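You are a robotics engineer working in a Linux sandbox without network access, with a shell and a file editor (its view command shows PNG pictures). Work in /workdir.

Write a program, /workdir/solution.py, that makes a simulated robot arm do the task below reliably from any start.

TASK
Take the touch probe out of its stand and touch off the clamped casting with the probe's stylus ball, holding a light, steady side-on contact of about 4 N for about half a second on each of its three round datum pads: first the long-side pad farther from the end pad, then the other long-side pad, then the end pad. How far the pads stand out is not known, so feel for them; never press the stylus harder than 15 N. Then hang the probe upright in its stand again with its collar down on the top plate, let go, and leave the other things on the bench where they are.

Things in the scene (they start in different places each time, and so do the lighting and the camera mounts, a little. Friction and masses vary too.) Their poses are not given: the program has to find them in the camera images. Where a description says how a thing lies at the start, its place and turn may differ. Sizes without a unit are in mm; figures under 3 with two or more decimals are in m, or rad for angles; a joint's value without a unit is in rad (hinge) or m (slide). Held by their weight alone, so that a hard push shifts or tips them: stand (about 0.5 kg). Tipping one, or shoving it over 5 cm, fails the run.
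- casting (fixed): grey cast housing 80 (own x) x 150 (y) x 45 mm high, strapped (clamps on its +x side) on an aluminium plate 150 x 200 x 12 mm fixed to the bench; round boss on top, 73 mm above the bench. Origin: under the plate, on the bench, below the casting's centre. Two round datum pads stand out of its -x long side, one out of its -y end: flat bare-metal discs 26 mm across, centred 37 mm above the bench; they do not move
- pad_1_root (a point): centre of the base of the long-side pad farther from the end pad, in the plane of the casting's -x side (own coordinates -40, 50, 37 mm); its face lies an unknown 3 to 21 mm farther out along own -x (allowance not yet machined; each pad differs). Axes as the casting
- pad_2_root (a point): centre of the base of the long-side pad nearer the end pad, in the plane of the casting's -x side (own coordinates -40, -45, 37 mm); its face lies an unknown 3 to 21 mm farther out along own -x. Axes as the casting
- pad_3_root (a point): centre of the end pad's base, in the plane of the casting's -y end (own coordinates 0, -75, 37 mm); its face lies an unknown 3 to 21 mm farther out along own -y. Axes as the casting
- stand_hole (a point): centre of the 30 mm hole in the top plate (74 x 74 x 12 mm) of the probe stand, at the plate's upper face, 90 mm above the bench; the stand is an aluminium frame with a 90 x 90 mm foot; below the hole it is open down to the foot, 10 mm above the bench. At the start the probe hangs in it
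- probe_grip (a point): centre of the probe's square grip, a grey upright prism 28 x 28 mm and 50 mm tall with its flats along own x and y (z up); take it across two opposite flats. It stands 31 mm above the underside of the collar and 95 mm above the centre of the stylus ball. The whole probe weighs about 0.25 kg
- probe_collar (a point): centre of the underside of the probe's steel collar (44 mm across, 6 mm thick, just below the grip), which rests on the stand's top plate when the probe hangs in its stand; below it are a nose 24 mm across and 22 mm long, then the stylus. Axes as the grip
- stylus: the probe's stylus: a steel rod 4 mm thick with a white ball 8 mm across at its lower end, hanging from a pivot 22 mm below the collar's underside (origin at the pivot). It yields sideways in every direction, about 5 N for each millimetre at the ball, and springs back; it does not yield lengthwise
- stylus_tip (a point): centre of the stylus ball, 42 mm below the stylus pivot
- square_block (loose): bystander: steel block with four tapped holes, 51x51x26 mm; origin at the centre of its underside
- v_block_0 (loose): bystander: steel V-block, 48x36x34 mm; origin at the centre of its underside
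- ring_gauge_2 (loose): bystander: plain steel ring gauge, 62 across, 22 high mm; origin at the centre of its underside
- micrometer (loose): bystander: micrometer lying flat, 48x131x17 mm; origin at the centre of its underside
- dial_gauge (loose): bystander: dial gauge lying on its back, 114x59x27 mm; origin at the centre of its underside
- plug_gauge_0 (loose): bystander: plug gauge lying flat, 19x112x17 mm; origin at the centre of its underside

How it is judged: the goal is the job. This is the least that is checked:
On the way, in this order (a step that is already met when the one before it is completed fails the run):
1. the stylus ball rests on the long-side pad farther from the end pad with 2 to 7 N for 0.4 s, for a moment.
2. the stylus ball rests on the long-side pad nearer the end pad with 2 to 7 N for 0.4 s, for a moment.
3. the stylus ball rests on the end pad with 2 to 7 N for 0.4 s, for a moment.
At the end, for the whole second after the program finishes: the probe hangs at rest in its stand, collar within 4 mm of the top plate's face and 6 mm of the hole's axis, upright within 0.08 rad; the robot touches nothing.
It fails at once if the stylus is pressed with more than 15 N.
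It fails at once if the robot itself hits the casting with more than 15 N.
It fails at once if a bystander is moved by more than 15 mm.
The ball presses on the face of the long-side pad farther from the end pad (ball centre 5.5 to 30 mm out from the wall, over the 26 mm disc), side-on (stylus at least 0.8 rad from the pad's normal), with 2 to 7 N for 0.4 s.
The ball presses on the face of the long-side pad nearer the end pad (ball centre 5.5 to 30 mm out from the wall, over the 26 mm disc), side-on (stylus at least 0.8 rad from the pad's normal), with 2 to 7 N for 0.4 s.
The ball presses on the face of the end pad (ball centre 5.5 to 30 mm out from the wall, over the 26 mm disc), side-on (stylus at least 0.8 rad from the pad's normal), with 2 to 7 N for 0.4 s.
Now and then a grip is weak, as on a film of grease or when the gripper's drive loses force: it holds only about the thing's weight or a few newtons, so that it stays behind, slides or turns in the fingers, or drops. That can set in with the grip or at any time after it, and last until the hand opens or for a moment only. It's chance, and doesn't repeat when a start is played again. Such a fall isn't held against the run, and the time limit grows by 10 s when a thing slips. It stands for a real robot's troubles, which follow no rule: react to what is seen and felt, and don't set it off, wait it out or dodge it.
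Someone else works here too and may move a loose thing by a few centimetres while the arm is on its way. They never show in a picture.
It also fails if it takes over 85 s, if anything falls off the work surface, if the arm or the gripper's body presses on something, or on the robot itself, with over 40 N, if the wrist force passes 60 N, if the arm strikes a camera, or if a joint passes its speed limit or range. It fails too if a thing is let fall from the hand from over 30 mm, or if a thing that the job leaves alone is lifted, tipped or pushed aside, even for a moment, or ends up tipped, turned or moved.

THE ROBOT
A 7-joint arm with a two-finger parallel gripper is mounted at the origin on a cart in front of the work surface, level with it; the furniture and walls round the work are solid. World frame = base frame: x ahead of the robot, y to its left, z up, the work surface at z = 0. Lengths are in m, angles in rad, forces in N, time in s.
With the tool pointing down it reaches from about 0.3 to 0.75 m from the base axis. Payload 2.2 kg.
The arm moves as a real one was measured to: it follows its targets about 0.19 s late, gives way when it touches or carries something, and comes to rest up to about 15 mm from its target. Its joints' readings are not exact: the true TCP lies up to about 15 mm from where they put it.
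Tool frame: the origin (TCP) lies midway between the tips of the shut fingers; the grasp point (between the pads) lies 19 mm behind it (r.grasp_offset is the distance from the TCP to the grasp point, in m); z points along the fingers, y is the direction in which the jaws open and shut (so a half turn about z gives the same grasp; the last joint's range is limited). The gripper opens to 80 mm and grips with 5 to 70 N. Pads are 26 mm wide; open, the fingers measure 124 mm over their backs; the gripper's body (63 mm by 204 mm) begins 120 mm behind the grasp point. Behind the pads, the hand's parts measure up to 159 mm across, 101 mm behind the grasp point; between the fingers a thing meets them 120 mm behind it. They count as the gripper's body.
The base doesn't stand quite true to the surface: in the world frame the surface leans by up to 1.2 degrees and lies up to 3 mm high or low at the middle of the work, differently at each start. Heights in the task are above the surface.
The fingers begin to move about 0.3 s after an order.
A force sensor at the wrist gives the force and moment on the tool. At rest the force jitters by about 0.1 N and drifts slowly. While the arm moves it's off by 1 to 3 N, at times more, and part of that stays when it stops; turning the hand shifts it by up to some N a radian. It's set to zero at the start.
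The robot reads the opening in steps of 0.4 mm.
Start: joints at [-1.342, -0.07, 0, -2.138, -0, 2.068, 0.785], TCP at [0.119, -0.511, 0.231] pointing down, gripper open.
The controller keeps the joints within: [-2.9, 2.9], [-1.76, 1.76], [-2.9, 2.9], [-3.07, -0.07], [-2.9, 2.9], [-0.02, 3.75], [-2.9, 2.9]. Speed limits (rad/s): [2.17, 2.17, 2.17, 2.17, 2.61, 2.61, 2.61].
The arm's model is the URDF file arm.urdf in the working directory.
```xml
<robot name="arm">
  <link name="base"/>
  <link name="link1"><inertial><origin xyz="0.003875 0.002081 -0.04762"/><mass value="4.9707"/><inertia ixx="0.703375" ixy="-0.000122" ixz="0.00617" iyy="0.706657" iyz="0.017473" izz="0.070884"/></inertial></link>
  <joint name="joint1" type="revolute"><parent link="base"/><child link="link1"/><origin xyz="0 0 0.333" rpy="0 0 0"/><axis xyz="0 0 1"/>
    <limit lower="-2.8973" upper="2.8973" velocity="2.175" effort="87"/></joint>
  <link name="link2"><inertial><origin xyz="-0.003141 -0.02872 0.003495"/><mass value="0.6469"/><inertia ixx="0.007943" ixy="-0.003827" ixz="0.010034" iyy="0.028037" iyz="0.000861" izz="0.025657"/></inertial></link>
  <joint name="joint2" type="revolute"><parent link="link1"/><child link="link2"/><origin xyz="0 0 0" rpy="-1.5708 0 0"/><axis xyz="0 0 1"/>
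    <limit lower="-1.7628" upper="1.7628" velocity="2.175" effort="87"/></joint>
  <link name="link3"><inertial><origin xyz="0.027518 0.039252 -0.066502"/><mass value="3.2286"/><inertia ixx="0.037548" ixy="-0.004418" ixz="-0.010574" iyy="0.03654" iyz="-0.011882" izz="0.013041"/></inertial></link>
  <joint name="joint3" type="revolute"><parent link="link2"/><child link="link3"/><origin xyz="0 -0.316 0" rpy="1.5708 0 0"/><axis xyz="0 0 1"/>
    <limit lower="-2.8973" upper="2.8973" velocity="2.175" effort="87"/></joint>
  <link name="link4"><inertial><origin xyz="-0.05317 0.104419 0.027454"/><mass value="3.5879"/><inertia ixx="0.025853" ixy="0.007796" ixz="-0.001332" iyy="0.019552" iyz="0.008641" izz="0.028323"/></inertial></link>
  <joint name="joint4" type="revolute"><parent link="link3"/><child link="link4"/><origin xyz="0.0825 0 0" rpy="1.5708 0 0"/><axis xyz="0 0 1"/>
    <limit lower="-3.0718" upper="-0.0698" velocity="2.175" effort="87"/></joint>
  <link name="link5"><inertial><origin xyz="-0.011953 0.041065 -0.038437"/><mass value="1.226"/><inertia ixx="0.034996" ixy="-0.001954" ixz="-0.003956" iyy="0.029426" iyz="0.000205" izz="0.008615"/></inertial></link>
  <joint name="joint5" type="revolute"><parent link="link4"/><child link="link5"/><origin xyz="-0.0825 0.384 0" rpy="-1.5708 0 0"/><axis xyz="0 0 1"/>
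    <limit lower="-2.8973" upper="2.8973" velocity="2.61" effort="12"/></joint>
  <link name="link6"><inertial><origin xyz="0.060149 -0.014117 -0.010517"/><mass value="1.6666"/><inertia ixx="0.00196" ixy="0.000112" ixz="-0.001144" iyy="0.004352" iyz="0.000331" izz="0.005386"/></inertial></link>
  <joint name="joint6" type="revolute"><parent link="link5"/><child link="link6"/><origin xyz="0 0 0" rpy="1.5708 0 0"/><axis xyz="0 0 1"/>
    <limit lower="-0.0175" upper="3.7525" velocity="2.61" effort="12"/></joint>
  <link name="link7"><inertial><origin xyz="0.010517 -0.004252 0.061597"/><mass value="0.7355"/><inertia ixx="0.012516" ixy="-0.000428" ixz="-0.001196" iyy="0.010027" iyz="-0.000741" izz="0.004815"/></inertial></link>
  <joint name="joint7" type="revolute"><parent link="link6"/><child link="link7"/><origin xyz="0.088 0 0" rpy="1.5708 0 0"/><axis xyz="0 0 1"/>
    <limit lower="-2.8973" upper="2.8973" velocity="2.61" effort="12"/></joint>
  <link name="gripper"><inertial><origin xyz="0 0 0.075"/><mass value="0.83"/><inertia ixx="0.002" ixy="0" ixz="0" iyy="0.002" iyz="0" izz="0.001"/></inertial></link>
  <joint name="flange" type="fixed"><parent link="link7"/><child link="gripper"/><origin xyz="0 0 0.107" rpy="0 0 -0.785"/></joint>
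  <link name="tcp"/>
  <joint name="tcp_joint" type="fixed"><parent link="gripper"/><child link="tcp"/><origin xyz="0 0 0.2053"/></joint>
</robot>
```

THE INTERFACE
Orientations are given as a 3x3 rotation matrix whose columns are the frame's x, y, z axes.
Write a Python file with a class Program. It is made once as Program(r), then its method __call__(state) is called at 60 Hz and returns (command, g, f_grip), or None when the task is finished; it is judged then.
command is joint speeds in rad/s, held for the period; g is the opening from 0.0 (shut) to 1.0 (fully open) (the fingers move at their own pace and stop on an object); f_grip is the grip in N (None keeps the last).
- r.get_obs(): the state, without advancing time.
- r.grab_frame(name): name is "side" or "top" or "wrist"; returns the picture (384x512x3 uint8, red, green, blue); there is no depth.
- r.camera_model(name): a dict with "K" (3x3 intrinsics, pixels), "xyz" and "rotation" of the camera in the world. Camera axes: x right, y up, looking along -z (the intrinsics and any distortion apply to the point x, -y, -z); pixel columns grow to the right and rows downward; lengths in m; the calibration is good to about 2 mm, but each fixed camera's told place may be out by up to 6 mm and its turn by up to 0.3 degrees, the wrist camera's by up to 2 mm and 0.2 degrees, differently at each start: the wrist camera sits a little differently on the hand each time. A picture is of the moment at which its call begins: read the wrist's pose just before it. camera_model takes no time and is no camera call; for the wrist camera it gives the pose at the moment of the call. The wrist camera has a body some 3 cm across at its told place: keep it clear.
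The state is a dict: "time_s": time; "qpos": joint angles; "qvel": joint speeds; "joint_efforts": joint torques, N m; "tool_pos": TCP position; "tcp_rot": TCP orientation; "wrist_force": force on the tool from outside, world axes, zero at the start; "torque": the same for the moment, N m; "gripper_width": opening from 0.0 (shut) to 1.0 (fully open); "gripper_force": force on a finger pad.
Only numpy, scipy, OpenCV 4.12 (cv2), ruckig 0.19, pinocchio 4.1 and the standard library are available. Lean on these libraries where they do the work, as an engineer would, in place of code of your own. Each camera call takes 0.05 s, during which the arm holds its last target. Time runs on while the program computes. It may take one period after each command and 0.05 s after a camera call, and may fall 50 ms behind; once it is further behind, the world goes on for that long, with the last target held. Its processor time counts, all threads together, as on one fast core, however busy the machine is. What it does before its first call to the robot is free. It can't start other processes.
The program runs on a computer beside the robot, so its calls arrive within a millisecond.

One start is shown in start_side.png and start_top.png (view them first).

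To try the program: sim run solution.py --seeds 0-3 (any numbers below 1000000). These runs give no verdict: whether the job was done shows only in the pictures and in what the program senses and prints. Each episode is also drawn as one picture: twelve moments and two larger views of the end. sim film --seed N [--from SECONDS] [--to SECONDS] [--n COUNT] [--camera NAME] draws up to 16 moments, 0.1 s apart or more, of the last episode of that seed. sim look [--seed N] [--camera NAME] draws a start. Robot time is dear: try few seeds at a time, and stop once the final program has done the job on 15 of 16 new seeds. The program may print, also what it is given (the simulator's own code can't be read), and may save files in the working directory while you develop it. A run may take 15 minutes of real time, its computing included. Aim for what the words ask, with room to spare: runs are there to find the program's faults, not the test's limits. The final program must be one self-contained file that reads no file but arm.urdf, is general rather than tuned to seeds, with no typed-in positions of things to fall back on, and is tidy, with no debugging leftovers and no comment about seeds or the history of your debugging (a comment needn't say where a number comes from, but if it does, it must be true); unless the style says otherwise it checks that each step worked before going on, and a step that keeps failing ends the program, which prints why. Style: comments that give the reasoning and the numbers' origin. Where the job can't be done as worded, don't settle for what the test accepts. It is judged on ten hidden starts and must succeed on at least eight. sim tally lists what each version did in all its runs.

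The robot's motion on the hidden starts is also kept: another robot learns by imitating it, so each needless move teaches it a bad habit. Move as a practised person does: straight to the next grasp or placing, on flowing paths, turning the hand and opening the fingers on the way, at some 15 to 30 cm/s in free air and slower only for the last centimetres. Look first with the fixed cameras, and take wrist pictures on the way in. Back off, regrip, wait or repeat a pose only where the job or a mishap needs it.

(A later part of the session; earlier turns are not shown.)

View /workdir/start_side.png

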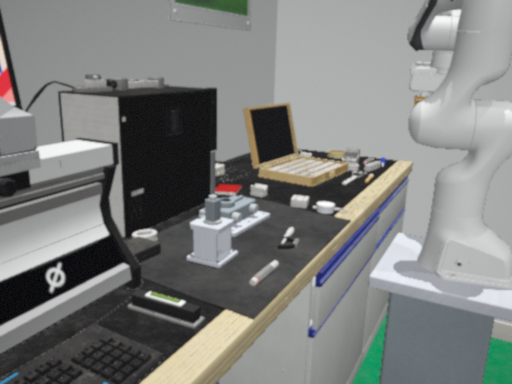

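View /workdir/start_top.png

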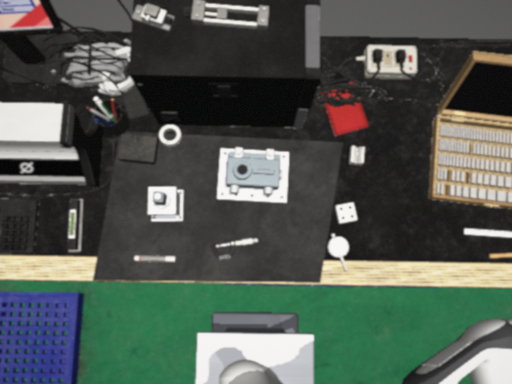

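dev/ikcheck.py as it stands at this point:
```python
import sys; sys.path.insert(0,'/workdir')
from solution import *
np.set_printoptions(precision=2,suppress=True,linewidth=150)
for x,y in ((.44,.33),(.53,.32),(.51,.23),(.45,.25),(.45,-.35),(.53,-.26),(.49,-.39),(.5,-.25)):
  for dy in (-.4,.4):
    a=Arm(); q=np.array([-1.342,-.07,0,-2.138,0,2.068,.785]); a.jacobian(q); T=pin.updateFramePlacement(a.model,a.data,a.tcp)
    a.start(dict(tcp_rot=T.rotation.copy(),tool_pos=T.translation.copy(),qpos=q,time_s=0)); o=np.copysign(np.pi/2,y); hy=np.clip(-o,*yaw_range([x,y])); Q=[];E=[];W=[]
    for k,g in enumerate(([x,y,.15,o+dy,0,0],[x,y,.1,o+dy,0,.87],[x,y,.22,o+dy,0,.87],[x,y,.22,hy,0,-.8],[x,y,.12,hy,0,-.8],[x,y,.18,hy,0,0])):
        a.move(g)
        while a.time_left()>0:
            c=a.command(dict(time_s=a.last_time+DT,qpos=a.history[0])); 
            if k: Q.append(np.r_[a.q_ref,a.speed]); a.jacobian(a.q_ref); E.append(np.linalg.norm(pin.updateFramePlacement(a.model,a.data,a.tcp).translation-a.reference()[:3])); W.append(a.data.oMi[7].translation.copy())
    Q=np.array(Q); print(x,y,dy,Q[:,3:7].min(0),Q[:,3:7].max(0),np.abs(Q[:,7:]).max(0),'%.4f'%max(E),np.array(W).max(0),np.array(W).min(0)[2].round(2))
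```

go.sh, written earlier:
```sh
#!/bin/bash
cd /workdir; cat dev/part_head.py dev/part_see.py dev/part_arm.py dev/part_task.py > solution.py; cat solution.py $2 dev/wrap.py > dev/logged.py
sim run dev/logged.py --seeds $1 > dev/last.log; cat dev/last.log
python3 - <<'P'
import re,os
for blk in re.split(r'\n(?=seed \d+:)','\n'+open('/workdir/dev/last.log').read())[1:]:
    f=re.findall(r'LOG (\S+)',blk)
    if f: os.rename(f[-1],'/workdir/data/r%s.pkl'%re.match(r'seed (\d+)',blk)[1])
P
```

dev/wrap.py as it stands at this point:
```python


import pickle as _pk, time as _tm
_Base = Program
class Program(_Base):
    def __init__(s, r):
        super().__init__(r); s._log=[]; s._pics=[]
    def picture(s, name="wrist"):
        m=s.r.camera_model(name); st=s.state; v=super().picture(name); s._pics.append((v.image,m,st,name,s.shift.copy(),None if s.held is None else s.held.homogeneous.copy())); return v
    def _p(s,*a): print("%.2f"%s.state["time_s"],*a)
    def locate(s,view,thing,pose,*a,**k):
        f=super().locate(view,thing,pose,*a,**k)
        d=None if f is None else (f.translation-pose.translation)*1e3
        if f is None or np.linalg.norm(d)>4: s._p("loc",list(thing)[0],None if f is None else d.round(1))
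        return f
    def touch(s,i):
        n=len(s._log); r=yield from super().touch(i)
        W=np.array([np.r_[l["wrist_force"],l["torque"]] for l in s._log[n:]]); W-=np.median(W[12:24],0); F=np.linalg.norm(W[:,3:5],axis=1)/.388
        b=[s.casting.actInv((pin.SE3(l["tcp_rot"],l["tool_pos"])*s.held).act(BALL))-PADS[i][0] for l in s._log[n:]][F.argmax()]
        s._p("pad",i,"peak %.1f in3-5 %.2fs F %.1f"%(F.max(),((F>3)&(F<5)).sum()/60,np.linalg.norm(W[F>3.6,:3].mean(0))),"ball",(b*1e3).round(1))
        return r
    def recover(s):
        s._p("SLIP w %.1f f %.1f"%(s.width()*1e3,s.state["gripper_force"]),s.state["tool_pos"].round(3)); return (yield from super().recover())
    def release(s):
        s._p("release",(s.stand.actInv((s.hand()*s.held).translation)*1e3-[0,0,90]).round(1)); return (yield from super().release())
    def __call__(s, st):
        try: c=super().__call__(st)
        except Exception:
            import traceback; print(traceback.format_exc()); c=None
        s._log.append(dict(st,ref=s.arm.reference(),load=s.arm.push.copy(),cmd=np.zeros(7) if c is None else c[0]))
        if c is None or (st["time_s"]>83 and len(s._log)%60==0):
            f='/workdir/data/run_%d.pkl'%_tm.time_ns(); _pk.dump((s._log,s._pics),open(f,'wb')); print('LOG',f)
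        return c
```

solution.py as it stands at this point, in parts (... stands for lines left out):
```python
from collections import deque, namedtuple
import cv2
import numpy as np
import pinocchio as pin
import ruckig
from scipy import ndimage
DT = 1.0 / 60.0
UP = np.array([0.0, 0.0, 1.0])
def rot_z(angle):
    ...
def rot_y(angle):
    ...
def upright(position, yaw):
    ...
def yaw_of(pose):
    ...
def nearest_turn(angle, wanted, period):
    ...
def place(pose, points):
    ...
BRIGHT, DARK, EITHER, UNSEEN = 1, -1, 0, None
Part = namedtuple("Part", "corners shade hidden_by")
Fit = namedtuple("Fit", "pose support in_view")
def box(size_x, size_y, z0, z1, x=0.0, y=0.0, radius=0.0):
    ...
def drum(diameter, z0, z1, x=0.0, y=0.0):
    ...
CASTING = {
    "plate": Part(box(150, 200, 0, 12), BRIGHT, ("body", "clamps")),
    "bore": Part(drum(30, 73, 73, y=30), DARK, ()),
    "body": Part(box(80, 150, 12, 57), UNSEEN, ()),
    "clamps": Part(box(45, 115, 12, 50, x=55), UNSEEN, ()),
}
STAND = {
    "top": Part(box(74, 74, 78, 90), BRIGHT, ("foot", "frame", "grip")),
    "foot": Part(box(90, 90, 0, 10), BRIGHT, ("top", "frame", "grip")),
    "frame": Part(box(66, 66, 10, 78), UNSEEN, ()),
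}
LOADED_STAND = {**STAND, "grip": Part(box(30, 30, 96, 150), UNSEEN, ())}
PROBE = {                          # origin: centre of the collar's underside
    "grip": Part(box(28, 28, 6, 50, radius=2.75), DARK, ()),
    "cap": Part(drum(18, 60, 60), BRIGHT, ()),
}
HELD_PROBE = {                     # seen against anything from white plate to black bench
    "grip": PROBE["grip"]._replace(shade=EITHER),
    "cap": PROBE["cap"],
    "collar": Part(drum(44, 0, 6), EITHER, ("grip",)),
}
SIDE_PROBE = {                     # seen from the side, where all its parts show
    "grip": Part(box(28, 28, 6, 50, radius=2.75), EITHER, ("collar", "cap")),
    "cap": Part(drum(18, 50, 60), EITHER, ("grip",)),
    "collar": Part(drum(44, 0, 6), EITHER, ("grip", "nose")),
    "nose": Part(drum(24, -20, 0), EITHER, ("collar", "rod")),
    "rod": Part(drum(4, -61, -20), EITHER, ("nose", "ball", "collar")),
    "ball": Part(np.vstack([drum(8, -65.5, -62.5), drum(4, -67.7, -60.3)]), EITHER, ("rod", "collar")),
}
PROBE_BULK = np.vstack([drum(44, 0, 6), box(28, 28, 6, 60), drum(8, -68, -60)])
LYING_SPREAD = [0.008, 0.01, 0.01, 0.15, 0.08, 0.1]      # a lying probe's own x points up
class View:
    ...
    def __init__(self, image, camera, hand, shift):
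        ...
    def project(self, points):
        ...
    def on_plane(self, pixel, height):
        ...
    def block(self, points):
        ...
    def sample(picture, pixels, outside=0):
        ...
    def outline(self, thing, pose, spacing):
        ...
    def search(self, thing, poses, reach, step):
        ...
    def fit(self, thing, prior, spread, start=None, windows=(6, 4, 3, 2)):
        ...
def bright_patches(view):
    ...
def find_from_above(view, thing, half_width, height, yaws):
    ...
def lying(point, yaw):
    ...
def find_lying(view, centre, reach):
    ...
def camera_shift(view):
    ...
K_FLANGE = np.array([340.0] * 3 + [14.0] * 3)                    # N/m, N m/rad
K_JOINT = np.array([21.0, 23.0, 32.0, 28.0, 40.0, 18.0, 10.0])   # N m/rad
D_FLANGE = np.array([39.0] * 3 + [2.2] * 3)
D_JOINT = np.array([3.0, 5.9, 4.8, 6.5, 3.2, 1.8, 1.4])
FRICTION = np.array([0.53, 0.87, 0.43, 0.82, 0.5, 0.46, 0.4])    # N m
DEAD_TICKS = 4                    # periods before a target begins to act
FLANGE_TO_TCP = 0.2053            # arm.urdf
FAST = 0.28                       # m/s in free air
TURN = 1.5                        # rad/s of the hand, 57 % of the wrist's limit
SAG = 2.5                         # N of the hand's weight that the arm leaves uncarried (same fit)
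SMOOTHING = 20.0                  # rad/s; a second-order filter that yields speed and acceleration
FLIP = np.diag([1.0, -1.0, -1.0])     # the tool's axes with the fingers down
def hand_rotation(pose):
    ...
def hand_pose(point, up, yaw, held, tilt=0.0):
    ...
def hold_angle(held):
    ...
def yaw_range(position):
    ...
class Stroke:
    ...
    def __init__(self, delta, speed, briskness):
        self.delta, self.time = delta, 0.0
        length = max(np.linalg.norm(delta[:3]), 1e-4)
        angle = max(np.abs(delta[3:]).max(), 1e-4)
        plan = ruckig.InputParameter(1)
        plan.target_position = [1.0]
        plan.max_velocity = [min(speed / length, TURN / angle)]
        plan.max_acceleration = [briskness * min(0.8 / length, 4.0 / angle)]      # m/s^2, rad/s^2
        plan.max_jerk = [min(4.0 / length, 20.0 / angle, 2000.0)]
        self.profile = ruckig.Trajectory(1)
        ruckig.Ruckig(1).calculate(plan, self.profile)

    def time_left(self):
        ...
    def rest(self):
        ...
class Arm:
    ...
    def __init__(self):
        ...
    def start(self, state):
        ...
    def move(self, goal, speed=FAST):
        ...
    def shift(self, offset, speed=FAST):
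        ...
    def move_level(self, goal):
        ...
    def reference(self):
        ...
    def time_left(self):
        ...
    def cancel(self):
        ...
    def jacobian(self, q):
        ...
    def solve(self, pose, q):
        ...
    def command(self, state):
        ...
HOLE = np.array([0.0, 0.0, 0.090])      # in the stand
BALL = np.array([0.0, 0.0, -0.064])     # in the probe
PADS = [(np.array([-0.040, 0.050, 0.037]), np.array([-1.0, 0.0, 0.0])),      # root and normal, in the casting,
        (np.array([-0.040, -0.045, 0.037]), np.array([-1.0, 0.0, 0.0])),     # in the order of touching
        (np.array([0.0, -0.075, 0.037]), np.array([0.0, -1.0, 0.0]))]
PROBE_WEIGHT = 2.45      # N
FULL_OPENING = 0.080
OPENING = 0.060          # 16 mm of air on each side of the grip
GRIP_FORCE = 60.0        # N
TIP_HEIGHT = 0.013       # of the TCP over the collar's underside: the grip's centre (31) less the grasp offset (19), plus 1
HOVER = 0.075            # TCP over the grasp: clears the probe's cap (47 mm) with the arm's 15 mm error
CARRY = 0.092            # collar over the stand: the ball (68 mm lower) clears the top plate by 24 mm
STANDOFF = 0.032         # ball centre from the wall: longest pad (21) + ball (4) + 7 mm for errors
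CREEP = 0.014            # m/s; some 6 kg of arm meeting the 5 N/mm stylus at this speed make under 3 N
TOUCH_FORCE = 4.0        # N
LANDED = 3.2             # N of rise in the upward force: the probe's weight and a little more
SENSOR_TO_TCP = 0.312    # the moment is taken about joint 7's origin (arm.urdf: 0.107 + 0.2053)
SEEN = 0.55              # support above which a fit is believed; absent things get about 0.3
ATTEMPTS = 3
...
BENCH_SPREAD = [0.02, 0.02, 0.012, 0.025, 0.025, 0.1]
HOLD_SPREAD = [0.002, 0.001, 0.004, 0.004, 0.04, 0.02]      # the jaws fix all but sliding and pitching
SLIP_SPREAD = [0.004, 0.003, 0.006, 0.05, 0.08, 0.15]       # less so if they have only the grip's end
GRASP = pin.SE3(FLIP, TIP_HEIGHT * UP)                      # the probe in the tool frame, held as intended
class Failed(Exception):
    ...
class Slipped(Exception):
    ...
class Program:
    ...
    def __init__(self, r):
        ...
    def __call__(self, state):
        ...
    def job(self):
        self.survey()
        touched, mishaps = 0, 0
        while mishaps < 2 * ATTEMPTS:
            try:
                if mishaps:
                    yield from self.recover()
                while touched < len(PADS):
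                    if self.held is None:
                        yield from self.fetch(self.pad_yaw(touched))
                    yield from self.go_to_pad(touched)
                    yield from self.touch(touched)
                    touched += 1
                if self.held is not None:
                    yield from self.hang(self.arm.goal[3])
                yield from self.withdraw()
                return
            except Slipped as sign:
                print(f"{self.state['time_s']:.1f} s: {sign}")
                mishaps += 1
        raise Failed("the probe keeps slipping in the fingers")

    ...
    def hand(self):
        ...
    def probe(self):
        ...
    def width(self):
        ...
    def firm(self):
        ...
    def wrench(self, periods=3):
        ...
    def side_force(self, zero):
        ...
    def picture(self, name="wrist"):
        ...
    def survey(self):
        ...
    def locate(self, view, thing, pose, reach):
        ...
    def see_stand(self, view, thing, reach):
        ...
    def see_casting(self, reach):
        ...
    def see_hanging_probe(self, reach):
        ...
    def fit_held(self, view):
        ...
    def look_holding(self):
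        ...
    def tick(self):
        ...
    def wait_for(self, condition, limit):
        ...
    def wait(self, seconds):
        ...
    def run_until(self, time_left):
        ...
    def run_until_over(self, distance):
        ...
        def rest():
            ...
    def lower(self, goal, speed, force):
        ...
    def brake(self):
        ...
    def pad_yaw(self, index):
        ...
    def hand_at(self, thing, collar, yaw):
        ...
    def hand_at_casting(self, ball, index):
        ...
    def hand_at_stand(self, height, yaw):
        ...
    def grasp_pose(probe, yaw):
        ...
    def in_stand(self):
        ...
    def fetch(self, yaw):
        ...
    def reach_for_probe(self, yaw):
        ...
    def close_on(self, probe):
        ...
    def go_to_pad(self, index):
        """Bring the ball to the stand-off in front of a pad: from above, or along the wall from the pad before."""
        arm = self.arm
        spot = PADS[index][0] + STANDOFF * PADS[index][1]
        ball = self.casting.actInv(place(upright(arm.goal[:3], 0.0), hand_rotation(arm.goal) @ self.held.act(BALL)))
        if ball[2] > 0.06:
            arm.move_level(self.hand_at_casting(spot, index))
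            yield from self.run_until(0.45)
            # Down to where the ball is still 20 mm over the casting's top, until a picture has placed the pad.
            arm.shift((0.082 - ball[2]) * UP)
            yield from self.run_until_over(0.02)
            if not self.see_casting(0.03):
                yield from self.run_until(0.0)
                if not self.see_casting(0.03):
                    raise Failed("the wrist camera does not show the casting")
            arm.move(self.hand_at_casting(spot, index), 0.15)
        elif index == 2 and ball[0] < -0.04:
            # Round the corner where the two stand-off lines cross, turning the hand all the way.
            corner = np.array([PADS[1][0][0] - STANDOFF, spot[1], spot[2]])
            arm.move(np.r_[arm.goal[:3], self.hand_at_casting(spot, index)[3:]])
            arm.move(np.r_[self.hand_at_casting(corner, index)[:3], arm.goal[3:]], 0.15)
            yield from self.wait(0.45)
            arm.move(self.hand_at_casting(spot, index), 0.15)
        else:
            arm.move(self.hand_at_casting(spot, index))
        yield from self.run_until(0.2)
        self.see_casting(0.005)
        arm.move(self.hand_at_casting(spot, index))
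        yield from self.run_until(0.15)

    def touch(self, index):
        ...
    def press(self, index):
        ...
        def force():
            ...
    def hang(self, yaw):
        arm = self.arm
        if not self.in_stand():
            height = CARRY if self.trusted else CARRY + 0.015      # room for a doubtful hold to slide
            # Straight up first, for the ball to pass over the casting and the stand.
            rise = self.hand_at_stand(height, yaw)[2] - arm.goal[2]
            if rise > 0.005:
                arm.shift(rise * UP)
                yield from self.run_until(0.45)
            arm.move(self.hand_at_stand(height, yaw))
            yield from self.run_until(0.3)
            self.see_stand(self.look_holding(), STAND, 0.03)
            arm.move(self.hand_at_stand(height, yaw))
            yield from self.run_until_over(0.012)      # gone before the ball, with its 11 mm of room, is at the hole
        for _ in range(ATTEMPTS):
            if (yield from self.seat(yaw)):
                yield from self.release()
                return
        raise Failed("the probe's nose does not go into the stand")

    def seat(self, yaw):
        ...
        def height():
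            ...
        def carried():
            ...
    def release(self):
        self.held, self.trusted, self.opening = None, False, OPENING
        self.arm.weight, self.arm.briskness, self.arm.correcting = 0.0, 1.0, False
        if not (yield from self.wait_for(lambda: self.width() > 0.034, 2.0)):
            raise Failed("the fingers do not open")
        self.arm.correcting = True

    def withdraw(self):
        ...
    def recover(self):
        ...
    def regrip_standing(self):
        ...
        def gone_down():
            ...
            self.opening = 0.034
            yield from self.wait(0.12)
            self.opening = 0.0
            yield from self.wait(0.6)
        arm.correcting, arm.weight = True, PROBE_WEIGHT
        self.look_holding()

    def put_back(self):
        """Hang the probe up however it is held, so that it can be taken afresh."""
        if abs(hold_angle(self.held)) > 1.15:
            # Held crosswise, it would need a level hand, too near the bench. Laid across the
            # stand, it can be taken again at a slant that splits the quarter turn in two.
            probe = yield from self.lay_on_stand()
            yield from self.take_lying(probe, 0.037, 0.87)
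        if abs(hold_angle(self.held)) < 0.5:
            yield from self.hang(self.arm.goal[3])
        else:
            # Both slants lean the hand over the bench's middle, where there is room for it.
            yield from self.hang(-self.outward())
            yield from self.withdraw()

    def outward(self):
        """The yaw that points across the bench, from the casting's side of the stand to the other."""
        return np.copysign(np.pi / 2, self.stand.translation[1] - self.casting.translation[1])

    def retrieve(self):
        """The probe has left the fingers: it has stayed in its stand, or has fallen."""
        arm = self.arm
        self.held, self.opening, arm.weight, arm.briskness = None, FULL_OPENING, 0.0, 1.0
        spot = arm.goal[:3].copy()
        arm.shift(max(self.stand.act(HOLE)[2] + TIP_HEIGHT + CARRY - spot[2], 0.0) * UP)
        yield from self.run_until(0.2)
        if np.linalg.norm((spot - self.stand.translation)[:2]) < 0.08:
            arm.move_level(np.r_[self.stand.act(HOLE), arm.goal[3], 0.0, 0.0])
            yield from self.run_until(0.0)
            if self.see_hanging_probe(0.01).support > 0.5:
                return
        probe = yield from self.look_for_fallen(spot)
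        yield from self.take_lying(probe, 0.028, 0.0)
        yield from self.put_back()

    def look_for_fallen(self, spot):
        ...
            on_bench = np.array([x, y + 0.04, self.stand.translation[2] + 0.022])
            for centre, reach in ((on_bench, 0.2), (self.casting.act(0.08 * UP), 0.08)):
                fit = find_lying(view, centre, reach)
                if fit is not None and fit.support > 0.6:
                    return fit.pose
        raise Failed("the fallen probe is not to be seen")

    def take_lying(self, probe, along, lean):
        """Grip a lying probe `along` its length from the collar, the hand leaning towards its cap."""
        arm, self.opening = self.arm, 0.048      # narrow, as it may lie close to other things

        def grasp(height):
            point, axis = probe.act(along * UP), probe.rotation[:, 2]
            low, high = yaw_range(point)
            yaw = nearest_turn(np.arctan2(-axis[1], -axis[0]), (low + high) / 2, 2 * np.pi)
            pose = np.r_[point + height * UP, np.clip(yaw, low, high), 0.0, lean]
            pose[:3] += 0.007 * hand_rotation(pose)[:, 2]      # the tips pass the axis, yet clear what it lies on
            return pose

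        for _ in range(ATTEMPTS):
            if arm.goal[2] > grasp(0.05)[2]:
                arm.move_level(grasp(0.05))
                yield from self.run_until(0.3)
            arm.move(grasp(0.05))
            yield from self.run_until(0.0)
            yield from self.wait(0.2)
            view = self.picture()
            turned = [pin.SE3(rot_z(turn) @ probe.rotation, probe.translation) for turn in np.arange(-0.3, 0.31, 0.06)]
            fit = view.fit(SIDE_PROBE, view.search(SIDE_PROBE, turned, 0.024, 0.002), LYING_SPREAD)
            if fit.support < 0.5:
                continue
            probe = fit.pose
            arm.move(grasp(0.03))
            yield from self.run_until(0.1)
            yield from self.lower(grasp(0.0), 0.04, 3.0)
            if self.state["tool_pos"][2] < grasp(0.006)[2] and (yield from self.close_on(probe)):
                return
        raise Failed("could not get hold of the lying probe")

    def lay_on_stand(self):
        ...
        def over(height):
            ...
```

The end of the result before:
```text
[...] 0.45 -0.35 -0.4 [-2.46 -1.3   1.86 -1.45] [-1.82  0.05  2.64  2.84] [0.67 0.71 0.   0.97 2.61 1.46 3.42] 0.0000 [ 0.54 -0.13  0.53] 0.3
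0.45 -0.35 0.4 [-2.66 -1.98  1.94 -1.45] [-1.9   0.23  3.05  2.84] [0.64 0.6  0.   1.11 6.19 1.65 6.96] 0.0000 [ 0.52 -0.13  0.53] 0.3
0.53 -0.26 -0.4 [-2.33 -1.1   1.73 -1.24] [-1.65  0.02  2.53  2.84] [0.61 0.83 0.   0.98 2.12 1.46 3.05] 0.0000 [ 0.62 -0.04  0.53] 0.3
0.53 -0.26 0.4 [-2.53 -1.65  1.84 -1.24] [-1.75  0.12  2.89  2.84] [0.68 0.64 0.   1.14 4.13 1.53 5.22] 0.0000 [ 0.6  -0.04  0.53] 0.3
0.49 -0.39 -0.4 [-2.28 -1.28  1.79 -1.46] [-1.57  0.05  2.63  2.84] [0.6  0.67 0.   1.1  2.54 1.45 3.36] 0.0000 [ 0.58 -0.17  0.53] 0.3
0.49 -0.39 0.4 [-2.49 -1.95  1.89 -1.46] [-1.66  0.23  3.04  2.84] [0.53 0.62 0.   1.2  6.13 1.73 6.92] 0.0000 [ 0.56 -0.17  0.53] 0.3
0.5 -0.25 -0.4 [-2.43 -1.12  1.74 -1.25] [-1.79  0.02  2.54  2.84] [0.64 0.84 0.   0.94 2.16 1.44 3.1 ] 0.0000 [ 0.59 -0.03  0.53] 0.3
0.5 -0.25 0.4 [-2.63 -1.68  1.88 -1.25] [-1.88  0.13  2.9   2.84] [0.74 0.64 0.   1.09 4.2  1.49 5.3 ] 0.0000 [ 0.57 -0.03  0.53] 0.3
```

```bash
cd /workdir; cat > dev/ikcheck.py <<'E'
import sys; sys.path.insert(0,'/workdir')
from solution import *
np.set_printoptions(precision=2,suppress=True,linewidth=150)
def run(x,y,yaw,p,z):
    a=Arm(); q=np.array([np.arctan2(y,x),.3,0,-2.138,0,2.4,np.clip(.785+np.arctan2(y,x)-yaw,-2.8,2.8)])
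    for _ in range(5): q=a.solve(np.array([x,y,z,yaw,0,0]),q)
    Q=[q]
    for t in np.linspace(0,p,40)[1:]: Q.append(a.solve(np.array([x,y,z,yaw,0,t]),Q[-1]))
    Q=np.array(Q); a.jacobian(Q[-1]); return np.abs(np.diff(Q,axis=0)).max()/abs(p/39),np.abs(Q[:,6]).max(),a.data.oMi[7].translation[0]
for side,P in ((1,((.44,.33),(.53,.32),(.51,.23),(.45,.25))),(-1,((.45,-.35),(.53,-.26),(.49,-.39),(.46,-.25)))):
  for d in (1.0,1.2,1.4,1.57,1.8,2.0):
    print(side,d,'pick',np.max([run(x,y,np.arctan2(y,x)+side*d,.87,z) for x,y in P for z in (.1,.2)],0),'hang',np.max([run(x,y,np.arctan2(y,x)-side*d,-.85,z) for x,y in P for z in (.12,.23)],0))
E
python3 dev/ikcheck.py
```

```text
1 1.0 pick [1.98 1.64 0.52] hang [2.85 1.79 0.74]
1 1.2 pick [1.71 1.65 0.57] hang [1.32 1.99 0.72]
1 1.4 pick [1.56 1.67 0.62] hang [1.4  2.19 0.68]
1 1.57 pick [1.52 1.69 0.65] hang [1.43 2.36 0.65]
1 1.8 pick [1.47 1.74 0.7 ] hang [1.5  2.59 0.6 ]
1 2.0 pick [1.36 1.79 0.73] hang [1.68 2.79 0.56]
-1 1.0 pick [1.97 2.84 0.51] hang [9.68 0.23 0.73]
-1 1.2 pick [1.69 2.84 0.56] hang [1.3  0.41 0.7 ]
-1 1.4 pick [1.54 2.84 0.6 ] hang [1.38 0.61 0.67]
-1 1.57 pick [1.5  2.84 0.64] hang [1.41 0.78 0.64]
-1 1.8 pick [1.45 2.84 0.68] hang [1.48 1.01 0.59]
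-1 2.0 pick [1.44 2.84 0.71] hang [1.66 1.21 0.55]
```

```bash
cd /workdir; cat > dev/ed.py <<'E'
class F:
    def __init__(s,n): s.n=f'/workdir/dev/{n}.py'; s.s=open(s.n).read()
    def rep(s,a,b):
        assert a in s.s,a
        s.s=s.s.replace(a,b); return s.save()
    def between(s,a,b,new):
        i=s.s.index(a); j=s.s.index(b,i) if b else len(s.s); s.s=s.s[:i]+new+s.s[j:]; return s.save()
    def save(s): open(s.n,'w').write(s.s); return s
E
cd dev; python3 - <<'E'
from ed import F
F('part_arm').rep("min(speed / length, TURN / angle)","min(speed / length, TURN * np.sqrt(briskness) / angle)")
t=F('part_task')
t.between("    def put_back(self):","    def retrieve",'''    def put_back(self):
        """Hang the probe up however it is held, so that it can be taken afresh."""
        if abs(hold_angle(self.held)) > 1.15:
            # Held crosswise, it would need a level hand, too near the bench. Laid across the
            # stand, it can be taken again at a slant that splits the quarter turn in two.
            probe = yield from self.lay_on_stand()
            self.arm.briskness = 0.4      # slanting the hand turns the wrist joints 1.5 times as fast
            yield from self.take_lying(probe, 0.034, 0.002, 0.87)
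        if abs(hold_angle(self.held)) < 0.5:
            yield from self.hang(self.arm.goal[3])
        else:
            yield from self.hang(self.sideways(1.8))
            self.arm.briskness = 0.4
            yield from self.withdraw()
        self.arm.briskness = 1.0

    def sideways(self, angle):
        """A yaw about square to the line from base to stand. Slanted that way the wrist stays clear of
        its singular pose and its limits, and the hand of the equipment behind the work."""
        return np.arctan2(self.stand.translation[1], self.stand.translation[0]) + angle

''')
t.rep("self.take_lying(probe, 0.028, 0.0)","self.take_lying(probe, 0.028, 0.007, 0.0)")
t.rep('''    def take_lying(self, probe, along, lean):
        """Grip a lying probe `along` its length from the collar, the hand leaning towards its cap."""''','''    def take_lying(self, probe, along, depth, lean):
        """Grip a lying probe `along` its length from the collar, the hand leaning towards its cap.
        The fingertips pass its axis by `depth`, which must leave their corners clear of what it lies on."""''')
t.rep("pose[:3] += 0.007 * hand_rotation(pose)[:, 2]      # the tips pass the axis, yet clear what it lies on","pose[:3] += depth * hand_rotation(pose)[:, 2]")
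t.rep("        arm = self.arm\n        yaw = nearest_turn(yaw_of(self.stand), self.outward(), np.pi / 2)\n","        arm, yaw = self.arm, self.sideways(1.45)\n")
t.rep("self.arm.weight, self.arm.briskness, self.arm.correcting = 0.0, 1.0, False","self.arm.weight, self.arm.correcting = 0.0, False")
t.rep("            self.arm.briskness = 0.4\n            yield from self.withdraw()","            yield from self.withdraw()")
w=F('wrap').rep("    def release(s):",'''    def take_lying(s,p,*a):
        s._p("take_lying",(p.translation*1e3).round(),p.rotation[:,2].round(2)); r=yield from super().take_lying(p,*a); s._p("  held",(s.held.translation*1e3).round(1),s.held.rotation[:,2].round(2)); return r
    def regrip_standing(s):
        s._p("standing",(s.held.translation*1e3).round(1)); r=yield from super().regrip_standing(); s._p("  held",(s.held.translation*1e3).round(1),s.state["gripper_force"]); return r
    def seat(s,y):
        r=yield from super().seat(y)
        if not r: s._p("seat blocked")
        return r
    def release(s):''')
E
cd ..; dev/go.sh 4-7 dev/inject.py
```

```text
seed 4: ran (54.3 s, 2.05 s of it while the program computed)
  peaks (forces smoothed over 0.04 s; joint_speed as a share of its limit): {'wrist_N': 5.34, 'joint_speed': 0.65}
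  printed:
    3.61 loc top [12.2 -8.8  8. ]
    6.91 loc plate [ 14.6 -11.7   6.1]
    INJECT 7.03 [0.487 0.076 0.202]
    7.3 s: the grip has lost its force
    7.34 SLIP w 26.3 f 28.3 [0.489 0.064 0.158]
    7.7 s: the probe is not seen in the fingers
    7.74 SLIP w 24.2 f 1.6 [0.501 0.055 0.129]
    7.9 s: the fingers have closed on nothing
    7.87 SLIP w 12.6 f 40.3 [0.502 0.055 0.131]
    11.81 take_lying [412. -43.  29.] [ 0.19 -0.97 -0.18]
    16.91   held [ 29.9  -0.6 -13.2] [-1.   -0.01  0.05]
    21.07 release [-1.9  3.2 19.6]
    21.51 take_lying [484. 299. 116.] [ 0.4  -0.91 -0.04]
    25.93   held [24.2 -0.2 27.7] [-0.66 -0.01 -0.75]
    29.15 loc top [5.7 2.2 1.7]
    31.53 release [ 0.8  0.6 -1. ]
    33.45 loc top [-3.3 -3.6 -2.1]
    40.27 pad 0 peak 4.2 in3-5 0.77s F 4.3 ball [-12.1  -0.3  -0.2]
    43.70 pad 1 peak 4.1 in3-5 0.77s F 4.0 ball [-15.3   0.3  -0.5]
    47.33 pad 2 peak 4.4 in3-5 0.70s F 4.3 ball [ -0.3 -20.8  -0. ]
    51.52 release [-0.7  1.9 -0. ]
    LOG /workdir/data/run_1799223599820073271.pkl
seed 5: ran (39.24 s, 0.28 s of it while the program computed)
  peaks (forces smoothed over 0.04 s; joint_speed as a share of its limit): {'wrist_N': 6.38, 'joint_speed': 0.65}
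  printed:
    3.52 loc top [ 9.  -8.2  7.8]
    6.79 loc plate [  9.9 -11.1   4.1]
    10.57 pad 0 peak 4.2 in3-5 0.77s F 3.9 ball [-8.8 -0.6 -0.5]
    INJECT 12.26 [ 0.521 -0.071  0.118]
    12.6 s: the grip has lost its force
    12.57 SLIP w 26.3 f 28.4 [ 0.525 -0.073  0.118]
    12.97 standing [ 6.5 -1.8 43.7]
    13.56   held [ 6.5 -1.8 43.7] 58.38727057552205
    19.06 release [ 0.5 -0.2 -6.3]
    27.82 pad 1 peak 4.2 in3-5 0.75s F 4.2 ball [-5.6 -0.2 -0.4]
    32.59 pad 2 peak 4.4 in3-5 0.68s F 4.3 ball [-0.7 -6.8 -0.2]
    36.48 release [-0.1  0.8  1.3]
    LOG /workdir/data/run_1799223565538806765.pkl
seed 6: ran (52.94 s, 1.06 s of it while the program computed)
  peaks (forces smoothed over 0.04 s; joint_speed as a share of its limit): {'wrist_N': 4.88, 'joint_speed': 0.51}
  printed:
    3.57 loc top [ 7.3 -7.1  8.2]
    6.92 loc plate [ 5.9 -8.6  8.2]
    10.52 pad 0 peak 4.2 in3-5 0.78s F 4.0 ball [-10.5   0.1  -0.3]
    13.52 pad 1 peak 4.3 in3-5 0.73s F 4.3 ball [-21.5   0.4  -1.1]
    INJECT 13.57 [ 0.49  -0.075  0.122]
    13.9 s: the grip has lost its force
    13.88 SLIP w 26.3 f 29.6 [ 0.482 -0.083  0.124]
    14.3 s: the probe is not seen in the fingers
    14.28 SLIP w 24.2 f 0.0 [ 0.478 -0.116  0.127]
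    14.4 s: the fingers have closed on nothing
    14.38 SLIP w 14.7 f 0.0 [ 0.479 -0.115  0.127]
    16.10 take_lying [ 525. -238.   33.] [-0.92 -0.36 -0.16]
    21.60   held [29.8 -0.9 -9.4] [-1.    0.    0.06]
    26.17 release [-0.8  2.9 19.8]
    26.60 take_lying [483. 280. 121.] [ 0.39 -0.92 -0.05]
    30.98   held [22.7  0.  34.1] [-0.65 -0.01 -0.76]
    34.17 loc top [3.9 2.8 2.8]
    36.47 release [ 0.6  0.3 -2.9]
    38.38 loc top [-1.4 -5.7 -2.2]
    42.38 loc plate [ 0.4 -4.5 -0.4]
    45.85 pad 2 peak 4.4 in3-5 0.70s F 4.2 ball [ -0.3 -12.1  -0.1]
    50.17 release [-0.1  1.6 -0.8]
    LOG /workdir/data/run_1799223571110134003.pkl
seed 7: ran (50.21 s, 0.88 s of it while the program computed)
  peaks (forces smoothed over 0.04 s; joint_speed as a share of its limit): {'wrist_N': 5.04, 'joint_speed': 0.5}
  printed:
    2.30 loc top [ -4.  -14.4  -0.4]
    5.87 loc plate [  2.3 -11.6   7.9]
    9.70 pad 0 peak 4.2 in3-5 0.75s F 4.1 ball [-7.4  0.4 -0.3]
    13.38 pad 1 peak 4.2 in3-5 0.78s F 4.1 ball [-12.4  -0.5  -0.4]
    INJECT 13.38 [ 0.567 -0.095  0.12 ]
    13.7 s: the grip has lost its force
    13.70 SLIP w 26.3 f 28.5 [ 0.552 -0.099  0.121]
    14.1 s: the probe is not seen in the fingers
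    14.10 SLIP w 24.2 f 0.0 [ 0.548 -0.128  0.125]
    14.2 s: the fingers have closed on nothing
    14.22 SLIP w 13.0 f 0.0 [ 0.548 -0.127  0.125]
    15.93 take_lying [ 530. -187.   21.] [-0.14 -0.97 -0.19]
    20.82   held [ 28.8  -0.5 -13.2] [-0.98 -0.    0.19]
    24.37 release [ 1.6  3.1 15.1]
    24.80 take_lying [ 524. -285.  107.] [-0.58 -0.81 -0.05]
    29.32   held [24.8  0.  24.6] [-0.69 -0.   -0.73]
    32.43 loc top [ 3.8 -0.6  3.9]
    34.97 release [ 0.9 -0.4 -1.5]
    36.93 loc top [-5.7 -2.8 -3. ]
    40.53 loc plate [-1.6 -3.9 -2.4]
    44.35 pad 2 peak 4.3 in3-5 0.70s F 4.1 ball [-0.3 -8.  -0.4]
    47.45 release [ 0.5 -0.5  0.1]
    LOG /workdir/data/run_1799223588074622392.pkl
seed 4 drawn, picture: /workdir/pics/film_42_4.png
seed 5 drawn, picture: /workdir/pics/film_42_5.png
seed 6 drawn, picture: /workdir/pics/film_42_6.png
seed 7 drawn, picture: /workdir/pics/film_42_7.png
4 run
```

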